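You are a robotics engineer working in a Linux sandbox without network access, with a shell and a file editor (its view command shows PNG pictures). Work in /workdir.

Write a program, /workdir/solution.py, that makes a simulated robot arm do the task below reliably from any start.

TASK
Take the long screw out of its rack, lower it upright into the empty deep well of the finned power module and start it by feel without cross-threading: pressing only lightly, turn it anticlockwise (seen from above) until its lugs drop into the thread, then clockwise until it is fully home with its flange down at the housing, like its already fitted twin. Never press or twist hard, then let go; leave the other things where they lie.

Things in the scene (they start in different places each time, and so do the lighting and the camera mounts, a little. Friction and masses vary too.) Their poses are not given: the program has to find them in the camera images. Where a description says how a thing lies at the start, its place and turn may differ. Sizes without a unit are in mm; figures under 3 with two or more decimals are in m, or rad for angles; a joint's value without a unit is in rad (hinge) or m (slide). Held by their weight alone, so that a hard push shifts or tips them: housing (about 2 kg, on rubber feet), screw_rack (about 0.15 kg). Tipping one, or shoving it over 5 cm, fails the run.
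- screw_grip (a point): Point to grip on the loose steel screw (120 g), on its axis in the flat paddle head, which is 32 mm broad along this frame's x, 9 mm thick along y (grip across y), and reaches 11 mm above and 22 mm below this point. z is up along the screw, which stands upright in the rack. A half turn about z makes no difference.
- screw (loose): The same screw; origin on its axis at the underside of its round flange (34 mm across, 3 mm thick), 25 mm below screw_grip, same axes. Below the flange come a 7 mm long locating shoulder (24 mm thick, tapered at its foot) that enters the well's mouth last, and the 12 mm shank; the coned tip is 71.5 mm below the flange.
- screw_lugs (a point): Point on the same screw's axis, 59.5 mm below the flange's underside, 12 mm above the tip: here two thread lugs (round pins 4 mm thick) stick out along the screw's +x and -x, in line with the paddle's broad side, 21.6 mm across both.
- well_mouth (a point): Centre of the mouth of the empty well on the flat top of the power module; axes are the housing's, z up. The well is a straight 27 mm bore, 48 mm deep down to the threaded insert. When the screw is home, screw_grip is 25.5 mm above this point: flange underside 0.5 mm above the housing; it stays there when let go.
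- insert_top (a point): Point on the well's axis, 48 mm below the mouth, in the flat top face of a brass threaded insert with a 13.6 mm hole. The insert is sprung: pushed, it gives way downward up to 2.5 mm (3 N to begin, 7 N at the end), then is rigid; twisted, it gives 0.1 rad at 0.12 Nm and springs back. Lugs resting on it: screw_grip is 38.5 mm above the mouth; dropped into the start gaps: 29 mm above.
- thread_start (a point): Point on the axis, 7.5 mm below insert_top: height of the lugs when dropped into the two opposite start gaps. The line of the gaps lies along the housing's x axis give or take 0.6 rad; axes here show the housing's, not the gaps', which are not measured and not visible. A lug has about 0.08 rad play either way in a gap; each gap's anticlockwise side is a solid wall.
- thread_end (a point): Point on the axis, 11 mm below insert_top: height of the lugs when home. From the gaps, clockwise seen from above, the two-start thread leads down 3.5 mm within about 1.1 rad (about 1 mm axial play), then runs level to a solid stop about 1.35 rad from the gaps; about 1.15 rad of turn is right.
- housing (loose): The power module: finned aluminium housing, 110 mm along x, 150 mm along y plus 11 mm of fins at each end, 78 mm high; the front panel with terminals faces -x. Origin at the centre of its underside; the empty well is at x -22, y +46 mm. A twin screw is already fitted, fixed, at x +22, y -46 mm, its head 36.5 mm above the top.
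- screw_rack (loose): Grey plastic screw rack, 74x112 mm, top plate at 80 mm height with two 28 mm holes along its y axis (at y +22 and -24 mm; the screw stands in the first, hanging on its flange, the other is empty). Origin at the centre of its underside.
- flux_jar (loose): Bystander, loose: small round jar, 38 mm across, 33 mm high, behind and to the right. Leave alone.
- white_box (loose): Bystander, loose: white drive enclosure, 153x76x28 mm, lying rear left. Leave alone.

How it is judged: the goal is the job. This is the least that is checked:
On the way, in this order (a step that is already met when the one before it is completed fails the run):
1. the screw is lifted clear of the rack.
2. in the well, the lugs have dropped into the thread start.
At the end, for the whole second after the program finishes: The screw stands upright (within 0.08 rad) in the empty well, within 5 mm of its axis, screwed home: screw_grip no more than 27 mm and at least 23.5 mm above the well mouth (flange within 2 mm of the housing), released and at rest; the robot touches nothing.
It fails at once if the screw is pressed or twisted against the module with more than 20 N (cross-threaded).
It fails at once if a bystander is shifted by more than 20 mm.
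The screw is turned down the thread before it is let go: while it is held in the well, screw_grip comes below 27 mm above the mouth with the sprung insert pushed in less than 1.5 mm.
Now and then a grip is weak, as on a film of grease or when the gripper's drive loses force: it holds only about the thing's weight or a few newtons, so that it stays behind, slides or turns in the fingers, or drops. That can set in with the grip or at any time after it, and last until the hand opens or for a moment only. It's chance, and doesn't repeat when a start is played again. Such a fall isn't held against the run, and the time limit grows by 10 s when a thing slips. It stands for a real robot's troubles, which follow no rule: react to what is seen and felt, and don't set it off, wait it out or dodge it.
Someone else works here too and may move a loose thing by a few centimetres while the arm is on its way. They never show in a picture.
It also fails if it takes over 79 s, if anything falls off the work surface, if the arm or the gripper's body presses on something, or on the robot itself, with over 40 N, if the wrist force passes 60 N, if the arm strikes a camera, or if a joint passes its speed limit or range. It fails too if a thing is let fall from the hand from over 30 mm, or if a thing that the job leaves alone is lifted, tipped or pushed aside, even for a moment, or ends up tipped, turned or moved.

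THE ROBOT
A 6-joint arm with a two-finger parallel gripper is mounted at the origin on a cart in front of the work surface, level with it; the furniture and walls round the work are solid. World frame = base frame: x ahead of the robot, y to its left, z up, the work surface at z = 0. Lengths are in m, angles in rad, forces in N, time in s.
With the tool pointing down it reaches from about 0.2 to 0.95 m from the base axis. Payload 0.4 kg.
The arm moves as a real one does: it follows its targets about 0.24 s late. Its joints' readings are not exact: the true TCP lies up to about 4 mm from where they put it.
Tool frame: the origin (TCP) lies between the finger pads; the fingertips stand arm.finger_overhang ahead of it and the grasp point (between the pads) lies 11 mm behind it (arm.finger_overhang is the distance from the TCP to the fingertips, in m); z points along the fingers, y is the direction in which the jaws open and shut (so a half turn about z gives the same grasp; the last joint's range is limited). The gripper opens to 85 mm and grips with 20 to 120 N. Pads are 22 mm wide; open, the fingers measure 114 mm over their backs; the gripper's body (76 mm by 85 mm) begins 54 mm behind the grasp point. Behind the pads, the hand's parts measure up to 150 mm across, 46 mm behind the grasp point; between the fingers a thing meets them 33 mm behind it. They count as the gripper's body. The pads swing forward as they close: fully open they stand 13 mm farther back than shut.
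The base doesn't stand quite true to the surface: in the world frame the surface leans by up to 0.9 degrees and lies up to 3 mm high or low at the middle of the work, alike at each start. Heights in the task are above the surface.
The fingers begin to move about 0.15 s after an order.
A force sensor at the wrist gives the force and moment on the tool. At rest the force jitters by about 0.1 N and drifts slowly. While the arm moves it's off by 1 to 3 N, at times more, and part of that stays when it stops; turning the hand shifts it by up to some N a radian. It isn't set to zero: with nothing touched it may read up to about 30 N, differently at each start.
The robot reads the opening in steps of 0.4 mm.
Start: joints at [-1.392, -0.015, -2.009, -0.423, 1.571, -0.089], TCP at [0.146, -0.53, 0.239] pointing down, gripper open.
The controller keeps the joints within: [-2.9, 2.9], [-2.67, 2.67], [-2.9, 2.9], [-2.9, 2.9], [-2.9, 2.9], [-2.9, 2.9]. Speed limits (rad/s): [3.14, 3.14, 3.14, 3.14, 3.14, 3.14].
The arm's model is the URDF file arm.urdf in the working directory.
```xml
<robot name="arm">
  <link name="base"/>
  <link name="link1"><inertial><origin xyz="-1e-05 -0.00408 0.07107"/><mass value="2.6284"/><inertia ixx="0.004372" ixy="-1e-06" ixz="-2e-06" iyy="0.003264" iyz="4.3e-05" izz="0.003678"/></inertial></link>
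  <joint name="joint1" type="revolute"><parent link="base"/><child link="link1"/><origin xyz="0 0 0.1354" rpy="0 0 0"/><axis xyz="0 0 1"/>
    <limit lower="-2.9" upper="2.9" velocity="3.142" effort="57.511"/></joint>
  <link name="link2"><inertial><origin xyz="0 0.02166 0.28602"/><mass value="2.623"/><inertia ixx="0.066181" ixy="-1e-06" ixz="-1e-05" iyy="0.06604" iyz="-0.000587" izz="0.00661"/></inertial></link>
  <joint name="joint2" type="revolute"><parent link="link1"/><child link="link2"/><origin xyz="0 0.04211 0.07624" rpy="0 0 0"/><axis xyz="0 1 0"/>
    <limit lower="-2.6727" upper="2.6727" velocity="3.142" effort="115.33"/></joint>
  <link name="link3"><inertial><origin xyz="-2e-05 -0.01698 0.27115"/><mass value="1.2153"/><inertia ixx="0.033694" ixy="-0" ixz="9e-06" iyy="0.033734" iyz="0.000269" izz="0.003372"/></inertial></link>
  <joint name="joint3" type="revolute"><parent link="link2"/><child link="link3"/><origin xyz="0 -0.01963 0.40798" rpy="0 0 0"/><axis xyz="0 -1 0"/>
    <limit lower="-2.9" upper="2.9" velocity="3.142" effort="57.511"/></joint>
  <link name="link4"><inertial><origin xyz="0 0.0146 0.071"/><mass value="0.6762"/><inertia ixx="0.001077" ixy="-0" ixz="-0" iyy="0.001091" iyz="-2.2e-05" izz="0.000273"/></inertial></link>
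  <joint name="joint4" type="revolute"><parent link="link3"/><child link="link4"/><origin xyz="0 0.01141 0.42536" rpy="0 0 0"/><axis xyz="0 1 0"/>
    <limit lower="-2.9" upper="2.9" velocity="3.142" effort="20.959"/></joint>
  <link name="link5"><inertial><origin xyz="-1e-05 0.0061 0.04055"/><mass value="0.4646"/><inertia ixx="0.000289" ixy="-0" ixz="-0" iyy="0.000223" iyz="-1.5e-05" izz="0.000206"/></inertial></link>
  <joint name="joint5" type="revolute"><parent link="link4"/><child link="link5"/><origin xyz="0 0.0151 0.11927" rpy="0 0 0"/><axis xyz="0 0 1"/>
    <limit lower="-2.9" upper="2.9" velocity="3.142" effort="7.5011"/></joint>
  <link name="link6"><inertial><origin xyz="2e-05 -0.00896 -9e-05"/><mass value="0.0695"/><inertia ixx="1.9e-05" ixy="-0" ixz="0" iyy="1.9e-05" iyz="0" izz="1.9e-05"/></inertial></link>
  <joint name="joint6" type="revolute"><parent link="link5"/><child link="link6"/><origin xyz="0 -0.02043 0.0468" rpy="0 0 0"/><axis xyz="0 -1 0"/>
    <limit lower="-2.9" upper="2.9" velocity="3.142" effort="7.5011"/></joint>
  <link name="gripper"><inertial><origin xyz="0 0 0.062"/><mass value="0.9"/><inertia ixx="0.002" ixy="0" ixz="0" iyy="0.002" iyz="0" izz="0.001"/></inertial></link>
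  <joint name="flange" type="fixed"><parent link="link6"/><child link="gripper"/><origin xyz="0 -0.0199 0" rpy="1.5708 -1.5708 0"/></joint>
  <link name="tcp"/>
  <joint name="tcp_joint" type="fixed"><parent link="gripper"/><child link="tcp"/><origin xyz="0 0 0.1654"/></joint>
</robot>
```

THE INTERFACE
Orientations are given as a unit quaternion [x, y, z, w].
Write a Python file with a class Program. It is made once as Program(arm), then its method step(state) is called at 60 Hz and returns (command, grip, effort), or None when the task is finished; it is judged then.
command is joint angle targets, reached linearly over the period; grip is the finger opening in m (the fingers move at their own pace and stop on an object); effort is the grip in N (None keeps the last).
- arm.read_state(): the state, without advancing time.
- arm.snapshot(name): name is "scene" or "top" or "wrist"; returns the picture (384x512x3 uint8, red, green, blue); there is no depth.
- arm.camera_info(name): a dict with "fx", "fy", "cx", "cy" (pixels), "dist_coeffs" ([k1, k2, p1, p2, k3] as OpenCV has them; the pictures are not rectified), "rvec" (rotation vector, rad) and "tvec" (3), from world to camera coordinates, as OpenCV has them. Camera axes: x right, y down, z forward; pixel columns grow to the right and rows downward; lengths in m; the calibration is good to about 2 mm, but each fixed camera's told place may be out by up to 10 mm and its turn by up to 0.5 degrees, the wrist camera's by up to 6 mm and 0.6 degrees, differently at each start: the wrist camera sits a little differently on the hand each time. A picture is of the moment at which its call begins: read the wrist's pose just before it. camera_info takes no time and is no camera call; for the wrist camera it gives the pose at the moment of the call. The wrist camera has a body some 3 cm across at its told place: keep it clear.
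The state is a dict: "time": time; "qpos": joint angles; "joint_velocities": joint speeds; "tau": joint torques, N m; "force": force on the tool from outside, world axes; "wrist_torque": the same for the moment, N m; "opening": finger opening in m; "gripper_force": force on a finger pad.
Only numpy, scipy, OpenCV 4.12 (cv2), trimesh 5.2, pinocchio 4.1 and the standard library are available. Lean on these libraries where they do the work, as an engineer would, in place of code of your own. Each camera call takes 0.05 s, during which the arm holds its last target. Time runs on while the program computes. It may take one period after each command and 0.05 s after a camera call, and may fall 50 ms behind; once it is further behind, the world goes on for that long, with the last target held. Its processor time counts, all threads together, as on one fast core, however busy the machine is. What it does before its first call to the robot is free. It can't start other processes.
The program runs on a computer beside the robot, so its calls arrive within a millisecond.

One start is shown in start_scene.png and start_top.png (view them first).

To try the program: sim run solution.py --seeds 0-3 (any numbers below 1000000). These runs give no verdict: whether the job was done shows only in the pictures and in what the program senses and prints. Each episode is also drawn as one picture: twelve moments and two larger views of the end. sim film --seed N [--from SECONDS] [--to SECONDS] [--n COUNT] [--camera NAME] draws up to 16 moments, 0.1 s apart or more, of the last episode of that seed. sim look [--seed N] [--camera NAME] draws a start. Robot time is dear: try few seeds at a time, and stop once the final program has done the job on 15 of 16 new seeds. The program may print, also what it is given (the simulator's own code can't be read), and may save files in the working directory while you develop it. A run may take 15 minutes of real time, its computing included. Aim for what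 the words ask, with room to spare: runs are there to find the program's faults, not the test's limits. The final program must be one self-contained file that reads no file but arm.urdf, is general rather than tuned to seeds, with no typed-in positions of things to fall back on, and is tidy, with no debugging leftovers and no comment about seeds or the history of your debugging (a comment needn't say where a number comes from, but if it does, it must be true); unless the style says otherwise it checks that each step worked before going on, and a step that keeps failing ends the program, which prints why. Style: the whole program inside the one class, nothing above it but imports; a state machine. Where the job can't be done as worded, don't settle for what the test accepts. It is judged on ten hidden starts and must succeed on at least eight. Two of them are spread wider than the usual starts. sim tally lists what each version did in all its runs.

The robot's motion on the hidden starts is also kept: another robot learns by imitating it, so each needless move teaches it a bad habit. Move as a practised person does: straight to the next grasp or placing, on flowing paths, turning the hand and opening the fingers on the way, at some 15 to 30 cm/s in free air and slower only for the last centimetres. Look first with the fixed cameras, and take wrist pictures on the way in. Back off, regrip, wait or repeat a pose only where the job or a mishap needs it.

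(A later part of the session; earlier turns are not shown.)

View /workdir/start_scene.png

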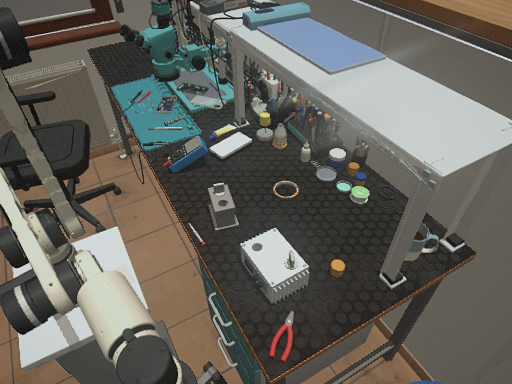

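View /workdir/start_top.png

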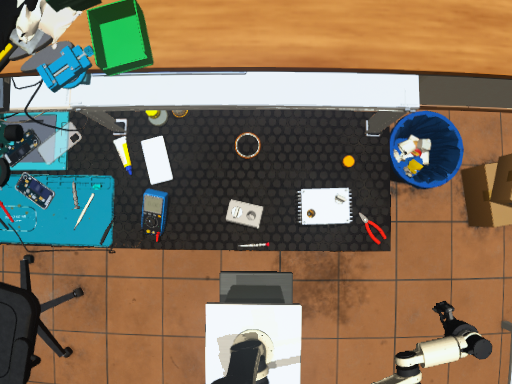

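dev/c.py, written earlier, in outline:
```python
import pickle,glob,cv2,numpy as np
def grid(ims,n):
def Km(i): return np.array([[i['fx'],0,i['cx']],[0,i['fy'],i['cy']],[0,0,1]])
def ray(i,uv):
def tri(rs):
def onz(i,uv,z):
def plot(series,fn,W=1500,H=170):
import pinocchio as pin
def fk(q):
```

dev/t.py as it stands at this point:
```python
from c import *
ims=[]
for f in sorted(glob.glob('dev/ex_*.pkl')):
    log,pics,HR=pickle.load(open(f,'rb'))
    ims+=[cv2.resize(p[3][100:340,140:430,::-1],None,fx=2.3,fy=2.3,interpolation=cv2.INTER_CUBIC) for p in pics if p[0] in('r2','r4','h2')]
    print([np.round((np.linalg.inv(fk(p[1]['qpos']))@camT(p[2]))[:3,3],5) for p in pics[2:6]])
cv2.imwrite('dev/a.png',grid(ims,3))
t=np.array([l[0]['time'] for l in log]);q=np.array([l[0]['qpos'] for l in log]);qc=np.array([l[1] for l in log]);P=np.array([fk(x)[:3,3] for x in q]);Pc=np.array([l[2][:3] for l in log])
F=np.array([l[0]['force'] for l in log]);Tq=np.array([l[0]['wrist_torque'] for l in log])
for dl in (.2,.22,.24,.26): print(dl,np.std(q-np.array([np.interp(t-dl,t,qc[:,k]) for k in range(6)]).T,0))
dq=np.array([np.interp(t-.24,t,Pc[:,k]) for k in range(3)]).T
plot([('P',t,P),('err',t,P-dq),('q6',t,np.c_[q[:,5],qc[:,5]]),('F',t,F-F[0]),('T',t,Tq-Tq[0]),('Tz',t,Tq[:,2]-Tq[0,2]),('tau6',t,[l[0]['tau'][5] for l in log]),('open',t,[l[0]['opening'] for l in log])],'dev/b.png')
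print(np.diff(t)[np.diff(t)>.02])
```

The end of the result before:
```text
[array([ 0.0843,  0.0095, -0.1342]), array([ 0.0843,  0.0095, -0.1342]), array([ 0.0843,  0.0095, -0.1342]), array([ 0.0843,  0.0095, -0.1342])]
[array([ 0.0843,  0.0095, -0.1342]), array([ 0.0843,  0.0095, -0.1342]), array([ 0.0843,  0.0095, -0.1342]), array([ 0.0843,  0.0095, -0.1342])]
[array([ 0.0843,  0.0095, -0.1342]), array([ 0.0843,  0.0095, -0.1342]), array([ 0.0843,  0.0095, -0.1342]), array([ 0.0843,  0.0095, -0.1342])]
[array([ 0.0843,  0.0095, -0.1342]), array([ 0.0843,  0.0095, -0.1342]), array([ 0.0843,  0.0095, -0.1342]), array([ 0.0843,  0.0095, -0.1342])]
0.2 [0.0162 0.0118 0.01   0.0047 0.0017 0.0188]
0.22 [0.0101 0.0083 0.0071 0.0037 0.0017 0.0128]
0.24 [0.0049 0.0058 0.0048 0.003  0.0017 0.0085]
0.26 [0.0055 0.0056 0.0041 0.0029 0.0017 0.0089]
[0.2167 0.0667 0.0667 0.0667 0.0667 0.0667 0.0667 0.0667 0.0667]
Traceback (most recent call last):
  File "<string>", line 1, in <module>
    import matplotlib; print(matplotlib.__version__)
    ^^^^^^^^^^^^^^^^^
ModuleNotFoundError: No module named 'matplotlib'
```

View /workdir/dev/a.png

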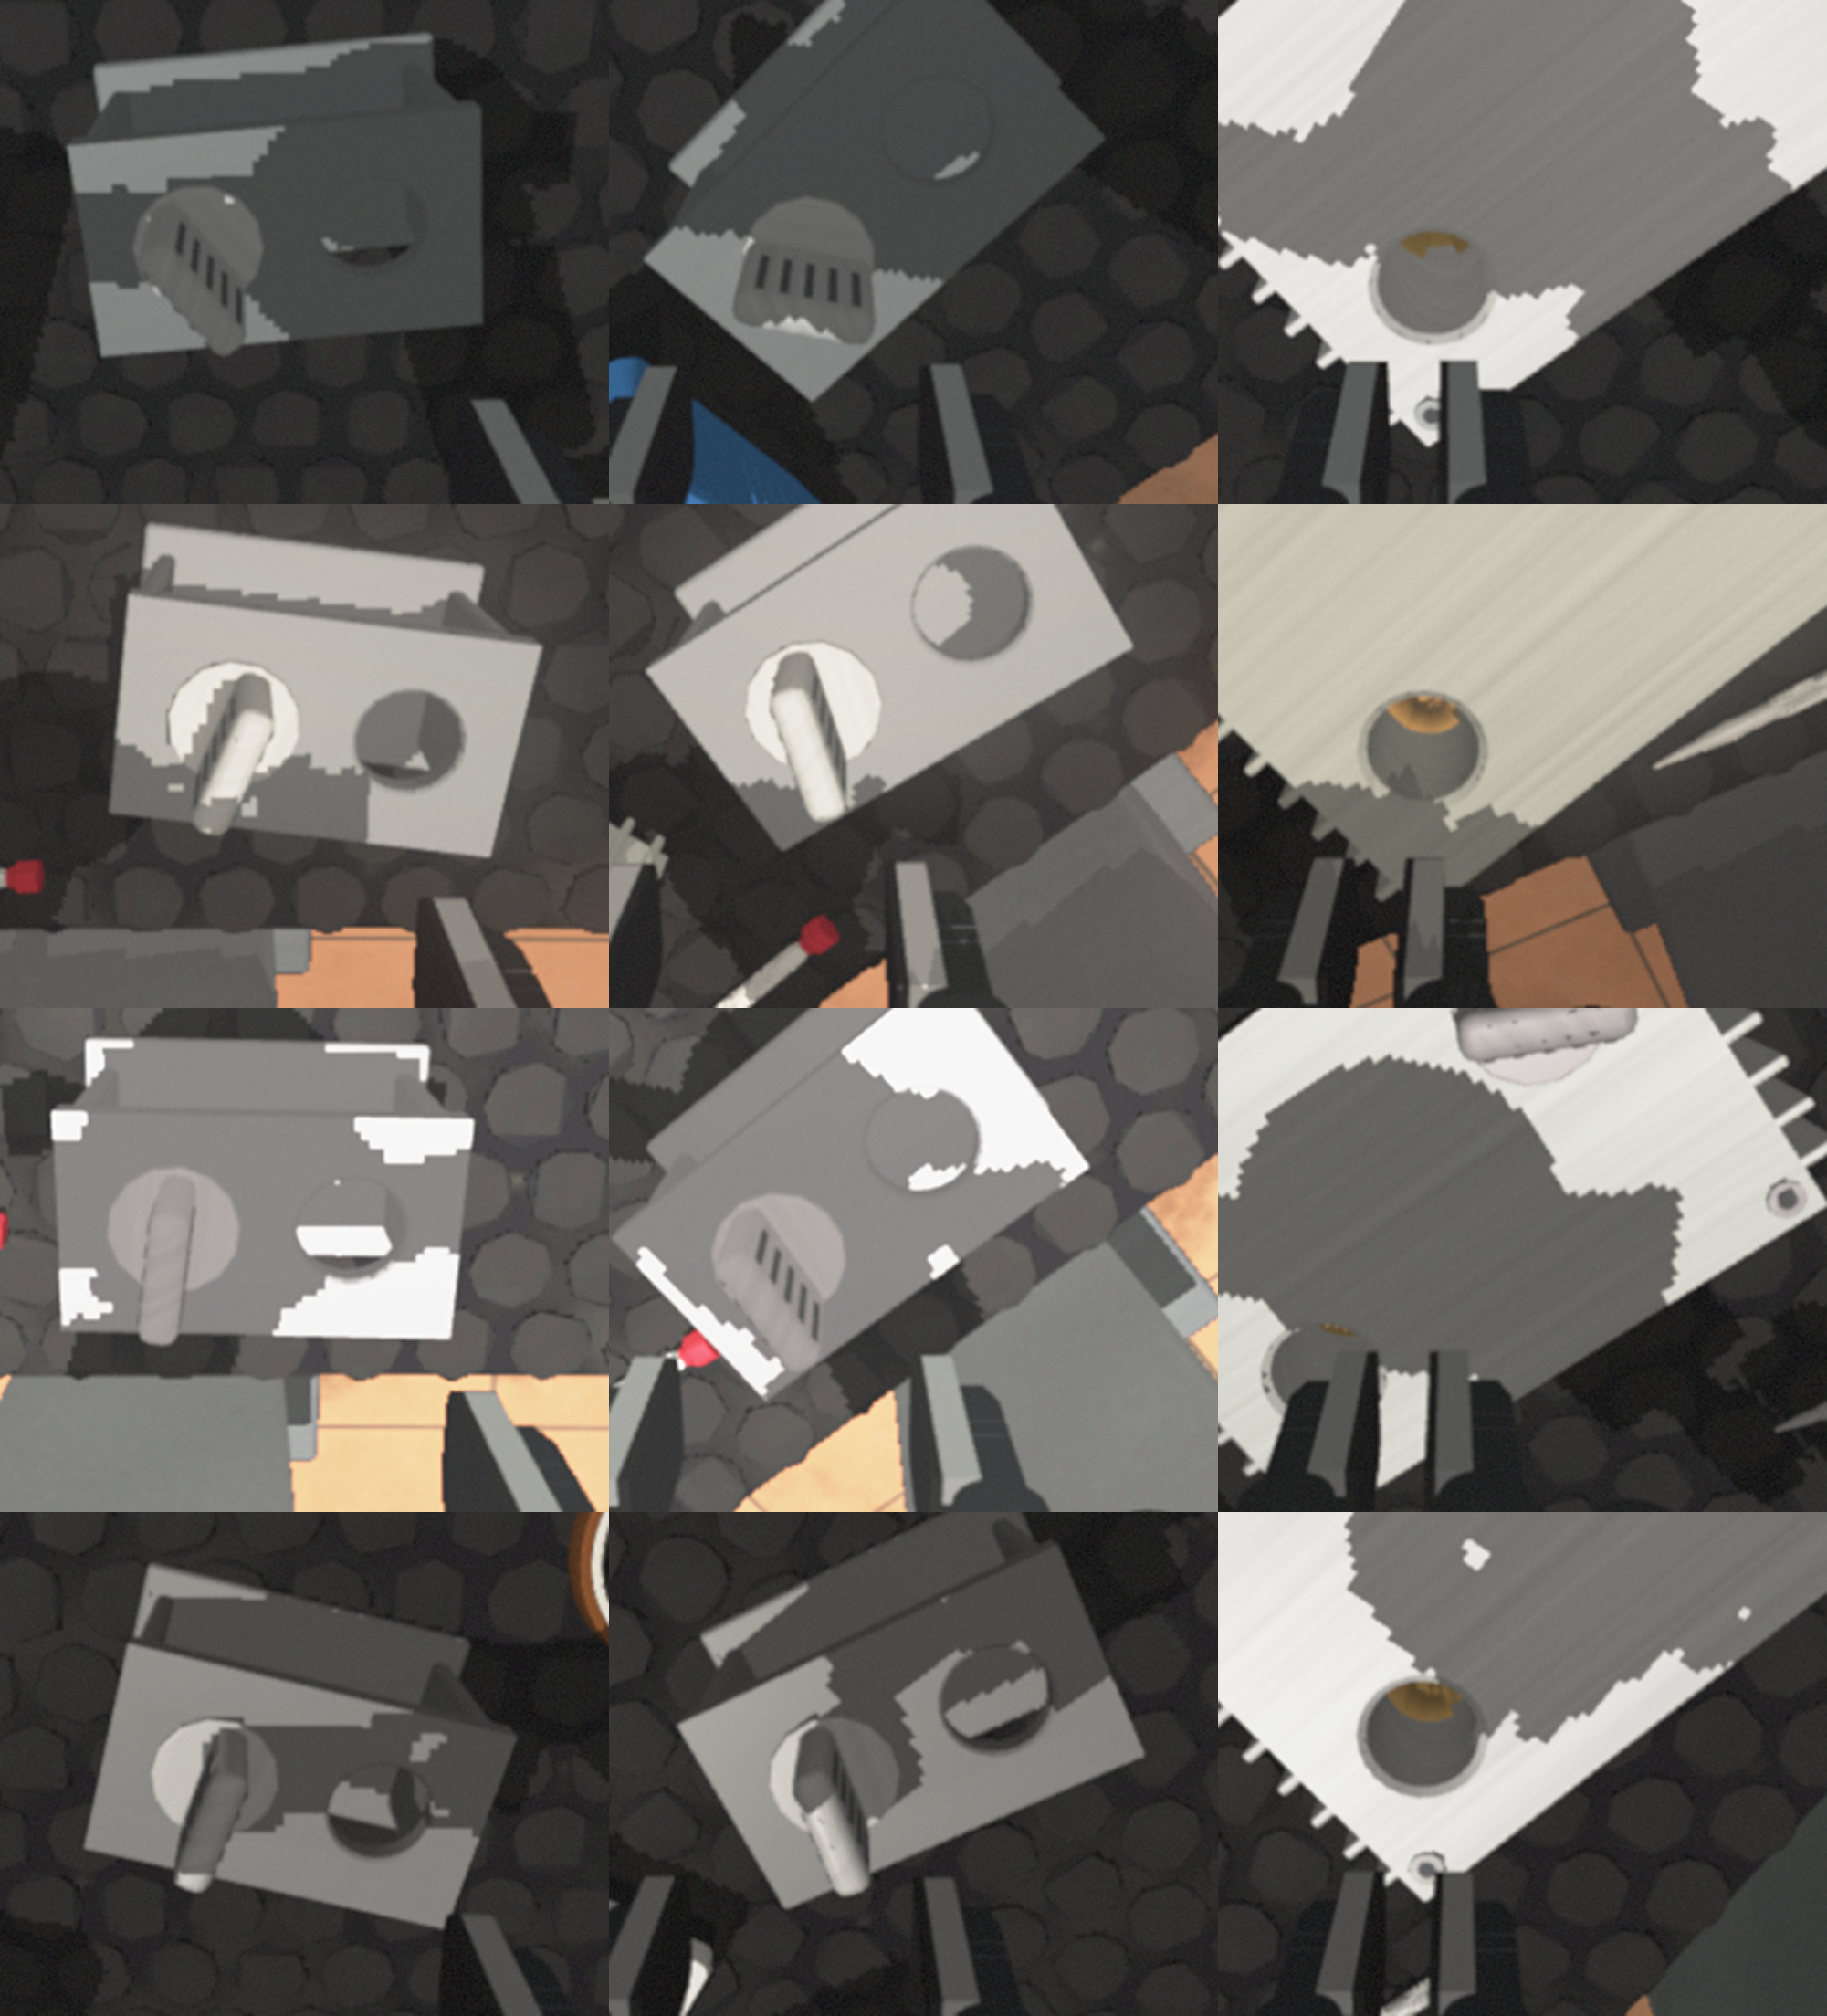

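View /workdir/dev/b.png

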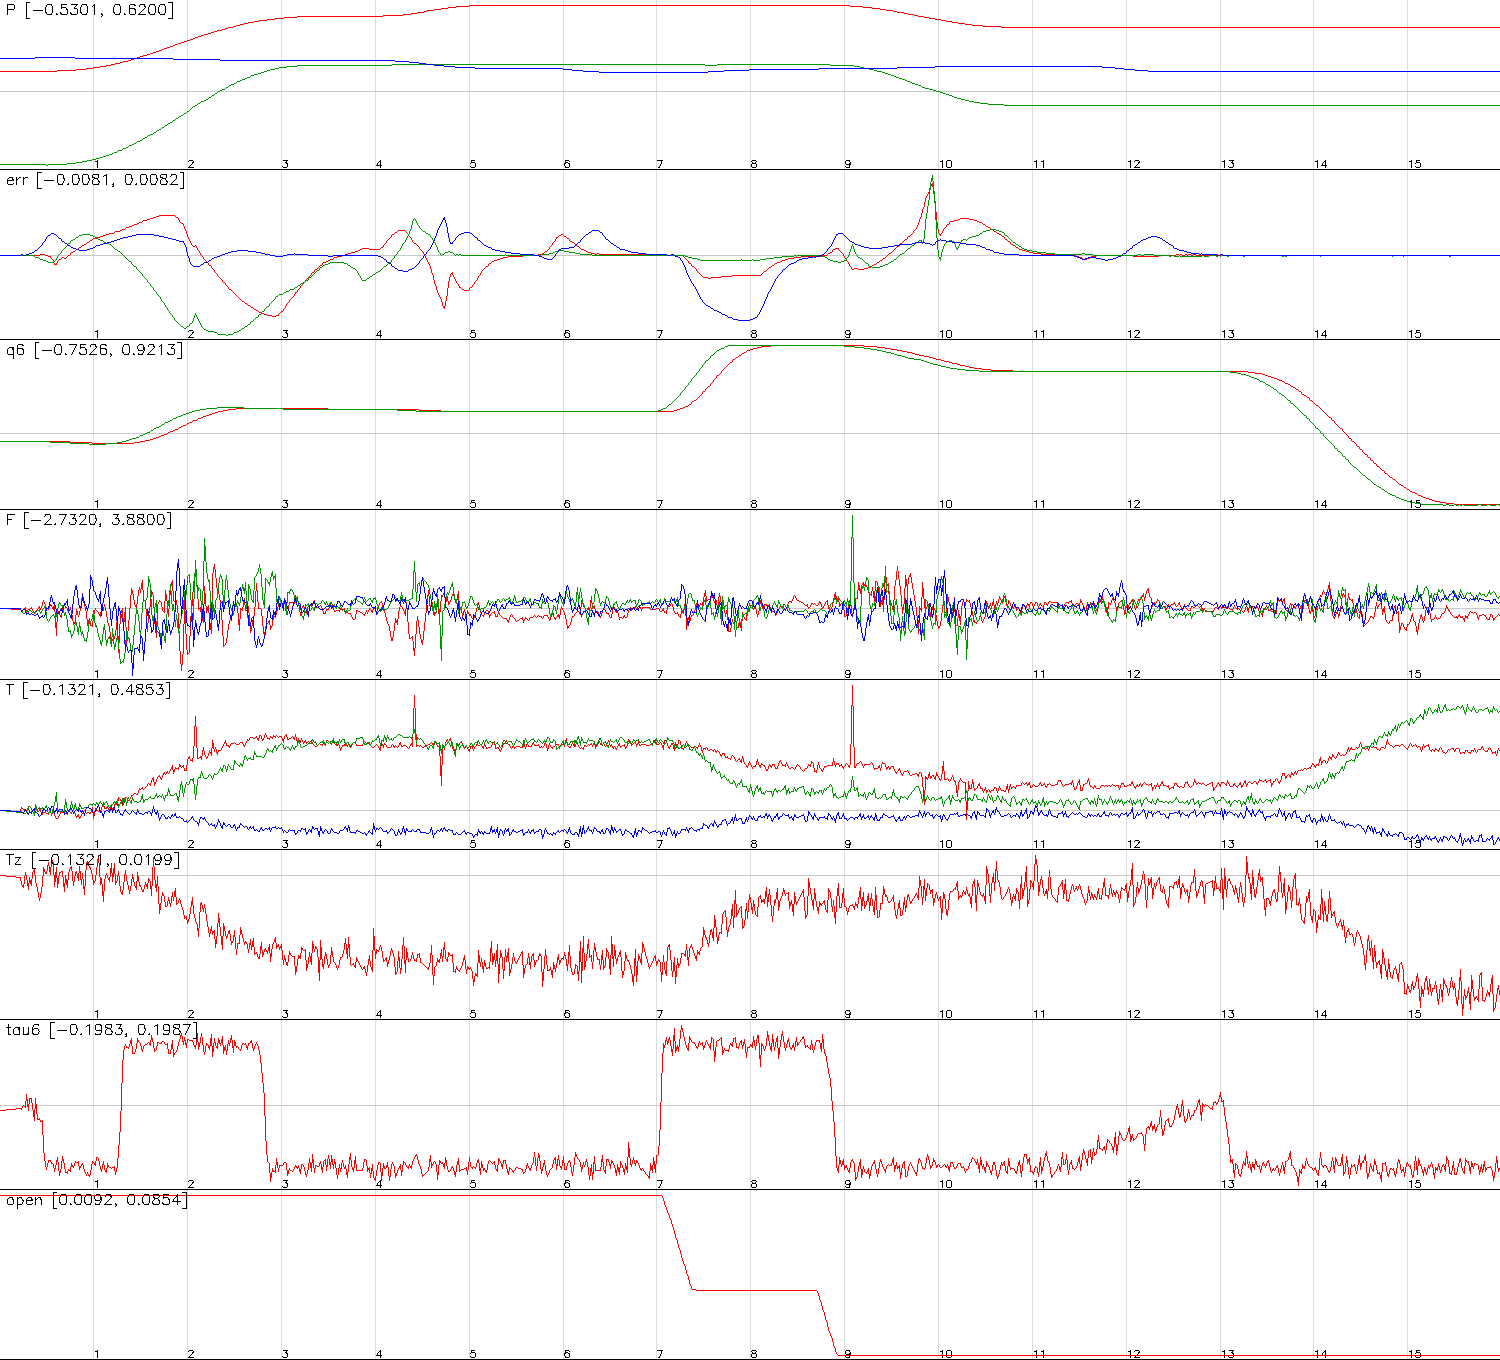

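```bash
cd /workdir; cat > dev/t.py <<'E'
from c import *
from scipy.optimize import least_squares
from scipy.signal import lfilter
ims=[]
for f in sorted(glob.glob('dev/ex_*.pkl')):
    log,pics,HR=pickle.load(open(f,'rb'))
    t=np.array([l[0]['time'] for l in log]);q=np.array([l[0]['qpos'] for l in log]);qc=np.array([l[1] for l in log])
    tt=np.arange(0,t[-1],.002)
    # command k is issued just before state k+1
    tc=np.c_[t[1:]-1/60,t[1:]].ravel();
    out=[]
    for j in (0,1,2,3,5):
        c=np.c_[np.r_[qc[0,j],qc[:-2,j]],qc[:-1,j]].ravel()
        def r(x):
            u=np.interp(tt-x[0],tc,c)-c[0]
            for T in x[1:]:
                a=np.exp(-.002/max(T,1e-4));u=lfilter([1-a],[1,-a],u)
            return np.interp(t,tt,u)+c[0]-q[:,j]
        s=least_squares(r,[.05,.12,.05]);out.append(np.r_[s.x,s.x.sum(),s.fun.std()])
    print(np.array(out))
    for p in pics:
        if p[0] in('r3','h1'):
            i=dict(p[2]);z=.08 if p[0]=='r3' else .078
            c=HR[1] if p[0]=='r3' else HR[0]
            a=c[2];g=np.arange(-.1,.1,.0004);U,V=np.meshgrid(-g,-g,indexing='ij')
            P=np.stack([c[0]+U*np.cos(a)-V*np.sin(a),c[1]+U*np.sin(a)+V*np.cos(a),U*0+z],-1).reshape(-1,3)
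            uv=cv2.projectPoints(P,i['rvec'],i['tvec'],Km(i),i['dist_coeffs'])[0].reshape(U.shape+(2,)).astype('f4')
            ims.append(cv2.remap(p[3],uv,None,cv2.INTER_CUBIC)[...,::-1])
cv2.imwrite('dev/a.png',grid(ims,4))
p=[p for p in pics if p[0]=='h1'][0]
cv2.imwrite('dev/b.png',np.vstack([cv2.resize(x[260:,:,::-1],None,fx=3.8,fy=3.8,interpolation=cv2.INTER_CUBIC) for x in (D[2]['wrist'],D[11]['wrist'],p[3])]))
E
python dev/t.py
```

View /workdir/dev/a.png

View /workdir/dev/b.png

```text
[[ 0.0573  0.1111  0.0665  0.2348  0.0008]
 [ 0.0406  0.1087  0.0923  0.2416  0.0017]
 [ 0.1064  0.1414 -0.0198  0.228   0.0019]
 [ 0.0487  0.1417  0.0542  0.2445  0.0011]
 [ 0.0304  0.1031  0.1031  0.2367  0.0012]]
[[0.0807 0.119  0.0331 0.2329 0.0006]
 [0.0467 0.0959 0.0959 0.2384 0.0014]
 [0.0717 0.0862 0.0862 0.2441 0.002 ]
 [0.0454 0.1364 0.0603 0.2421 0.0011]
 [0.0359 0.0984 0.0984 0.2326 0.0006]]
[[0.0583 0.0873 0.0873 0.2329 0.0006]
 [0.0454 0.0961 0.0961 0.2376 0.0013]
 [0.0519 0.0935 0.0935 0.2389 0.002 ]
 [0.0469 0.1391 0.0573 0.2433 0.0011]
 [0.0357 0.0984 0.0984 0.2326 0.0008]]
[[0.0564 0.107  0.0712 0.2346 0.0009]
 [0.0401 0.0999 0.0999 0.2398 0.0017]
 [0.0702 0.1368 0.0377 0.2446 0.0019]
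 [0.059  0.1473 0.0409 0.2473 0.0012]
 [0.0306 0.1088 0.0976 0.237  0.0011]]
```

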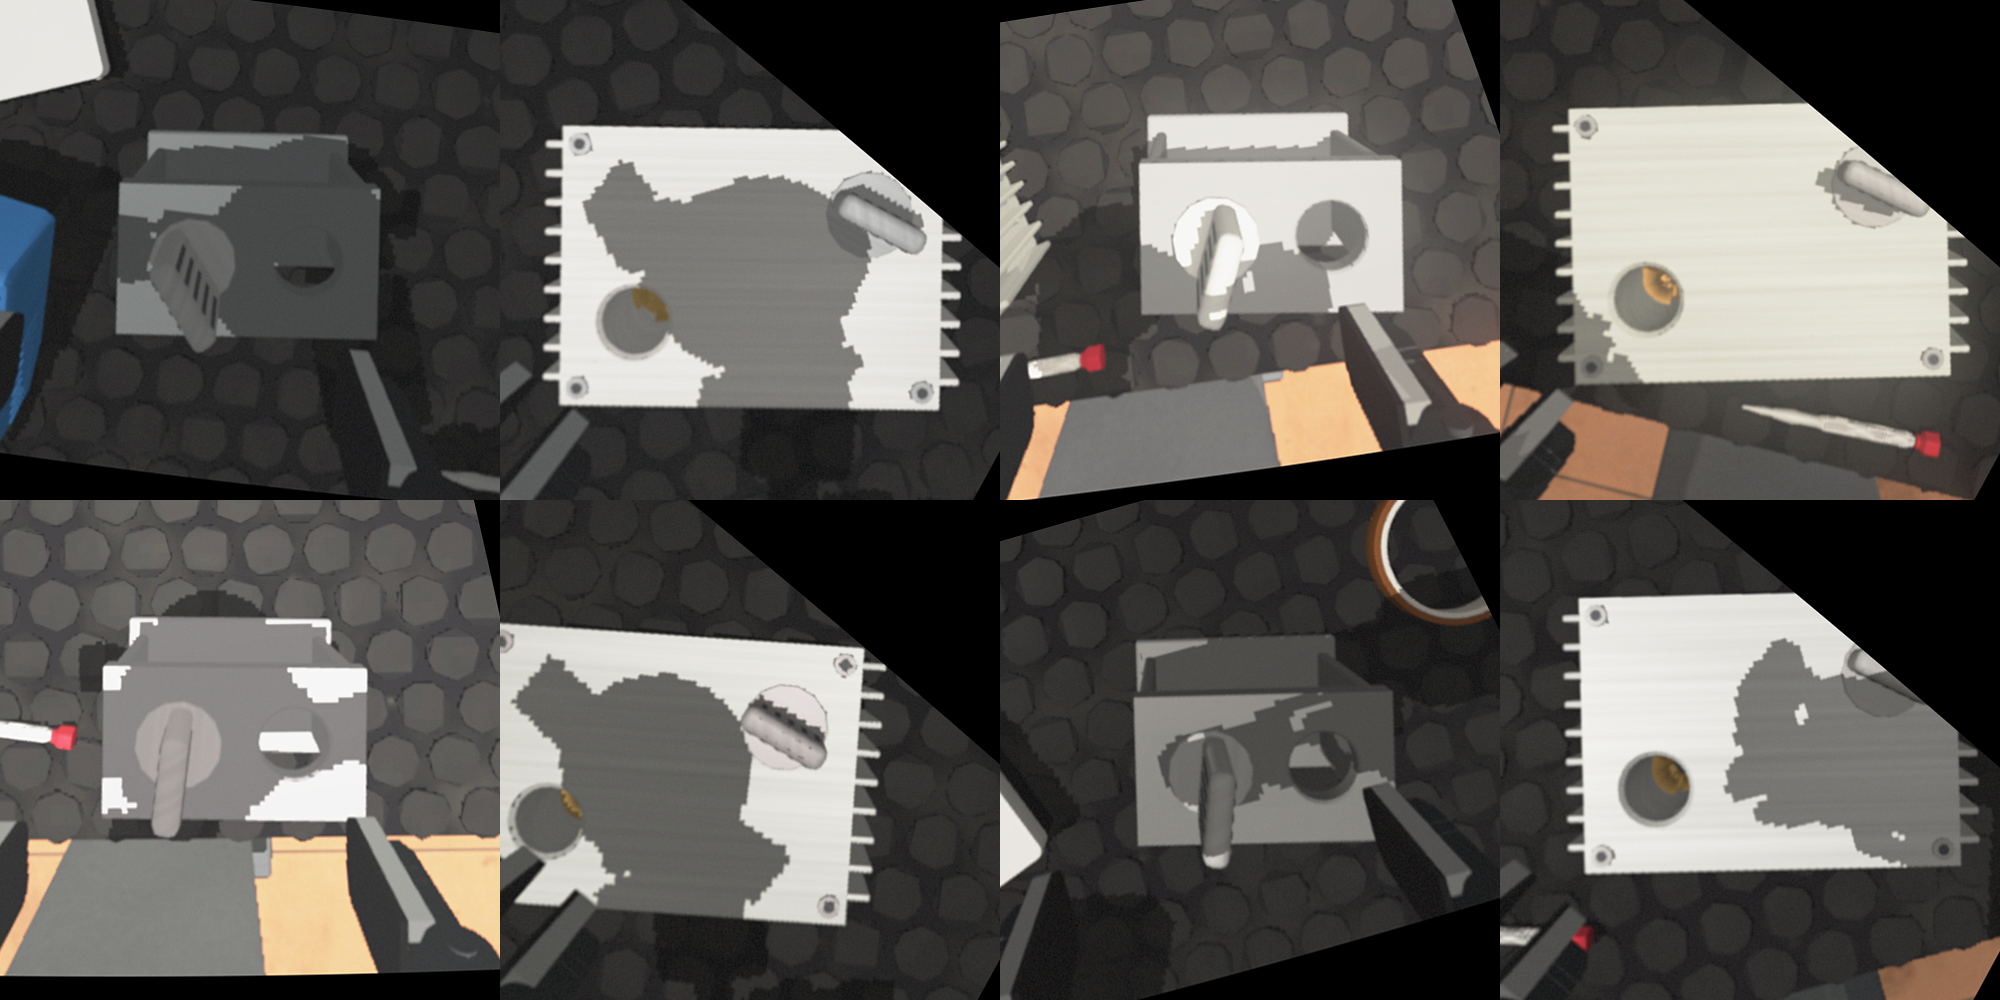

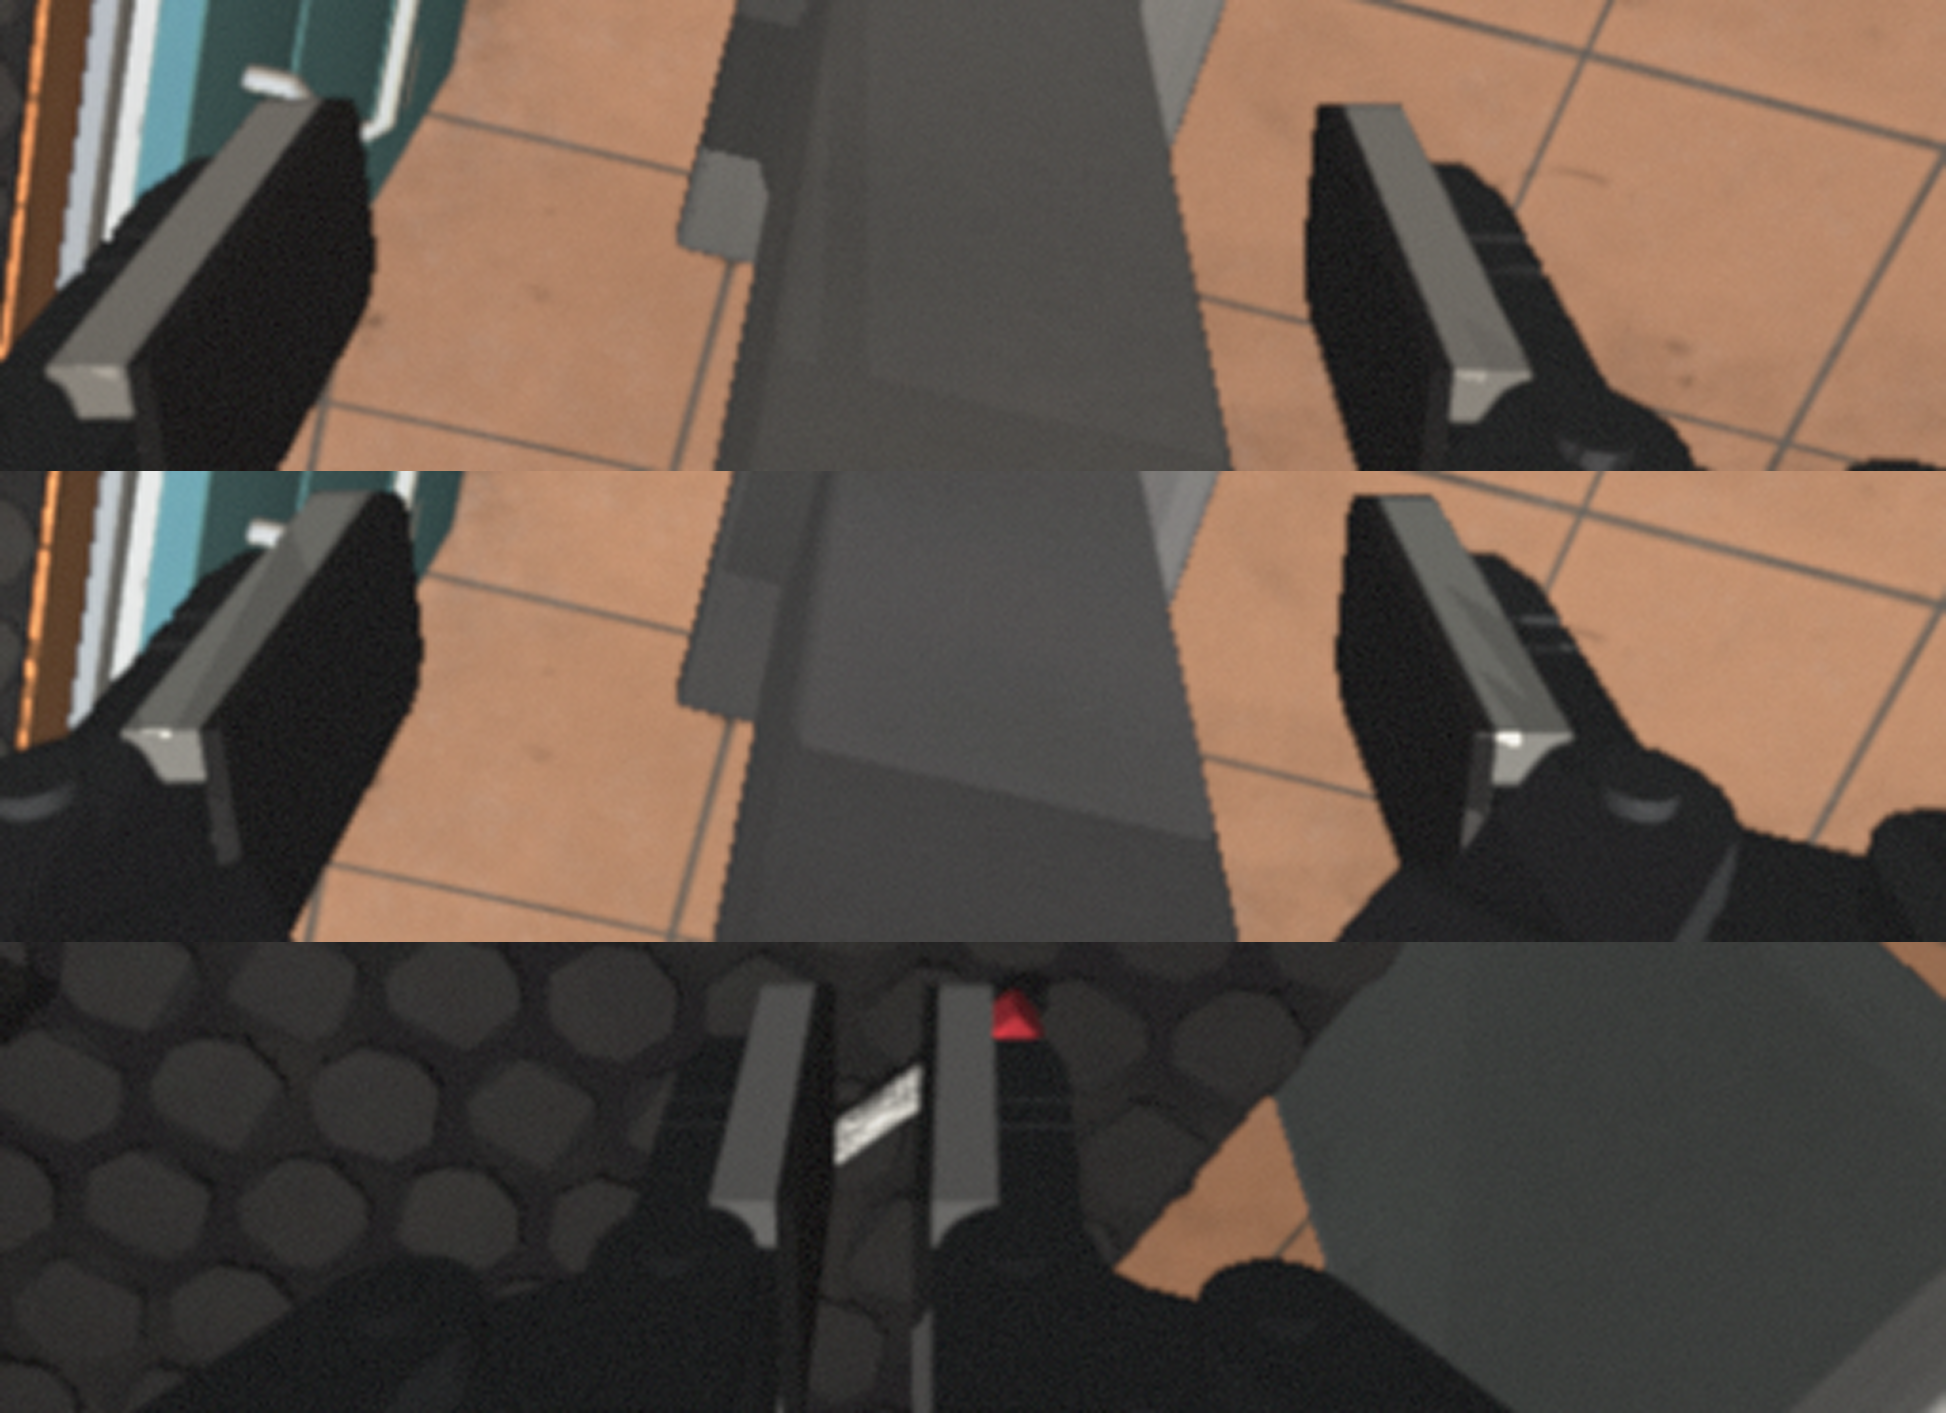

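```bash
cd /workdir; cat > dev/vis.py <<'E'
from c import *
class V:
    @staticmethod
    def line(a,b,n,signed=1):
        a,b=np.array(a,float),np.array(b,float);u=(np.arange(n)[:,None]+.5)/n
        return np.c_[a+u*(b-a),np.tile((b-a)/np.linalg.norm(b-a),(n,1)),np.full(n,signed)]
    @staticmethod
    def mk(i,im):
        return dict(grey=cv2.GaussianBlur(im.astype('f4').mean(2),(0,0),.7),K=Km(i),k1=i['dist_coeffs'][0],rgb=im)
    @staticmethod
    def proj(v,T,P):
        c=P@T[:3,:3].T+T[:3,3];x=c[...,:2]/c[...,2:];return x*(1+v['k1']*(x*x).sum(-1,keepdims=True))*v['K'][0,0]+v['K'][:2,2]
    @staticmethod
    def mot(d):
        T=np.eye(4);T[:3,:3]=cv2.Rodrigues(d[3:])[0];T[:3,3]=d[:3];return T
    def fit(s,v,M,left,right,sig,reaches,d=None):
        d=np.zeros(6) if d is None else d;sig=np.array(sig)
        for reach in reaches:
            T=left@s.mot(d)@right;uv=s.proj(v,T,M[:,:3]);t=s.proj(v,T,M[:,:3]+1e-4*M[:,3:6])-uv
            n=np.c_[t[:,1],-t[:,0]]/np.linalg.norm(t,axis=1)[:,None]
            o=np.arange(-reach-1,reach+1.01,.5)
            pr=cv2.remap(v['grey'],(uv[:,None]+o[:,None]*n[:,None]).astype('f4'),None,cv2.INTER_LINEAR,borderValue=np.nan)
            g=np.nan_to_num(pr[:,2:]-pr[:,:-2]);g=np.where(M[:,6:]>0,g,abs(g));o=o[1:-1]
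            pk=(g[:,1:-1]>=g[:,2:])&(g[:,1:-1]>g[:,:-2]);rel=np.clip(g[:,1:-1],0,None)/(np.nan_to_num(pr[:,2:-2])+15);rel=rel/(rel+.06)
            k=(pk*rel*np.exp(-.5*(o[1:-1]/reach)**2)).argmax(1);r=np.arange(len(k));a,b,c=g[r,k],g[r,k+1],g[r,k+2]
            off=o[k+1]+.25*(a-c)/np.minimum(a-2*b+c,-1e-6);w0=pk[r,k]*rel[r,k]*(rel[r,k]>.25);off=np.where(w0>0,off,0)
            J=np.stack([((s.proj(v,left@s.mot(d+e)@right,M[:,:3])-uv)*n).sum(1)/1e-5 for e in np.eye(6)*1e-5],1)
            st=np.zeros(6)
            for it in range(4):
                res=off-J@st;w=w0/(1+(res/(.25*reach))**2)**2
                st=np.linalg.solve(J.T@(J*w[:,None])+np.diag(sig**-2.),J.T@(w*off)-d/sig**2)
            d=d+st
        return d,off-J@st,w0,uv
E
cat > dev/t.py <<'E'
from vis import *
v=V()
def fingers(g):
    yi,yo,zt,zb=g;x=.011;L=[]
    for s in(1,-1):
        a,b,c,d=[x,s*yi,zt],[x,s*yo,zt],[x,s*yo,zb],[x,s*yi,zb]
        segs=[(a,d,16,1),(np.add(c,[0,0,.003]),np.add(b,[0,0,-.011]),12,1),(np.add(b,[0,-s*.001,0]),np.add(a,[0,s*.001,0]),5,0)]
        for p,q,n,sg in segs: L.append(V.line(p,q,n,sg) if s<0 else V.line(q,p,n,sg))
    return np.vstack(L)
g=[.0445,.0505,-.005,-.041];M=fingers(g);ims=[];ds=[];rs=[]
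for d in D:
    vw=v.mk(d['wrist_info'],d['wrist']);T=np.linalg.inv(camT(d['wrist_info']))@fk(d['state']['qpos'])
    # coarse
    gx,gy=[cv2.Sobel(cv2.GaussianBlur(np.log(vw['grey']+10),(0,0),1.2),-1,*a)/8 for a in((1,0),(0,1))];mg=np.hypot(gx,gy)+.05;gx/=mg;gy/=mg
    best=(-1,)
    for dz in(-.006,-.003,0,.003,.006):
        S=v.mot(np.array([0,0,dz,0,0,0]));uv=v.proj(vw,S@T,M[:,:3]);t=v.proj(vw,S@T,M[:,:3]+1e-4*M[:,3:6])-uv;n=np.c_[t[:,1],-t[:,0]]/np.linalg.norm(t,axis=1)[:,None]
        sc=0
        for p,nn,sg in zip(uv,n,M[:,6]):
            e=cv2.getRectSubPix(gx,(61,61),p)*nn[0]+cv2.getRectSubPix(gy,(61,61),p)*nn[1];sc=sc+(e if sg else abs(e))
        j=np.unravel_index(sc.argmax(),sc.shape)
        if sc[j]>best[0]:best=(sc[j],np.array([(j[1]-30)*.13/426,(j[0]-30)*.13/426,dz,0,0,0]))
    dd,res,w,uv=v.fit(vw,M,np.eye(4),T,[.004]*3+[.005]*3,(4,3,2,2,2),best[1]);ds.append(dd);rs.append(np.where(w>0,res,np.nan))
    print(round(best[0]),dd*1000,np.nanstd(rs[-1]))
    im=cv2.resize(d['wrist'][260:,:,::-1],None,fx=1.9,fy=1.9)
    for p in uv: cv2.circle(im,(int((p[0]+.5)*1.9),int((p[1]-260+.5)*1.9)),1,(0,255,0),-1)
    ims.append(im)
print(np.mean(ds,0)*1e3,np.std(ds,0)*1e3);print(np.round(np.nanmedian(rs,0),2))
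cv2.imwrite('dev/a.png',grid(ims[:10],2))
E
python dev/t.py
```

View /workdir/dev/a.png

```text
Traceback (most recent call last):
  File "/workdir/dev/t.py", line 17, in <module>
    S=v.mot(np.array([0,0,dz,0,0,0]));uv=v.proj(vw,S@T,M[:,:3]);t=v.proj(vw,S@T,M[:,:3]+1e-4*M[:,3:6])-uv;n=np.c_[t[:,1],-t[:,0]]/np.linalg.norm(t,axis=1)[:,None]
  File "/workdir/dev/vis.py", line 15, in mot
    T=np.eye(4);T[:3,:3]=cv2.Rodrigues(d[3:])[0];T[:3,3]=d[:3];return T
                         ~~~~~~~~~~~~~^^^^^^^
cv2.error: OpenCV(4.12.0) /io/opencv/modules/calib3d/src/calibration_base.cpp:151: error: (-210:Unsupported format or combination of formats) The matrices must have 32f or 64f data type in function 'Rodrigues'
```

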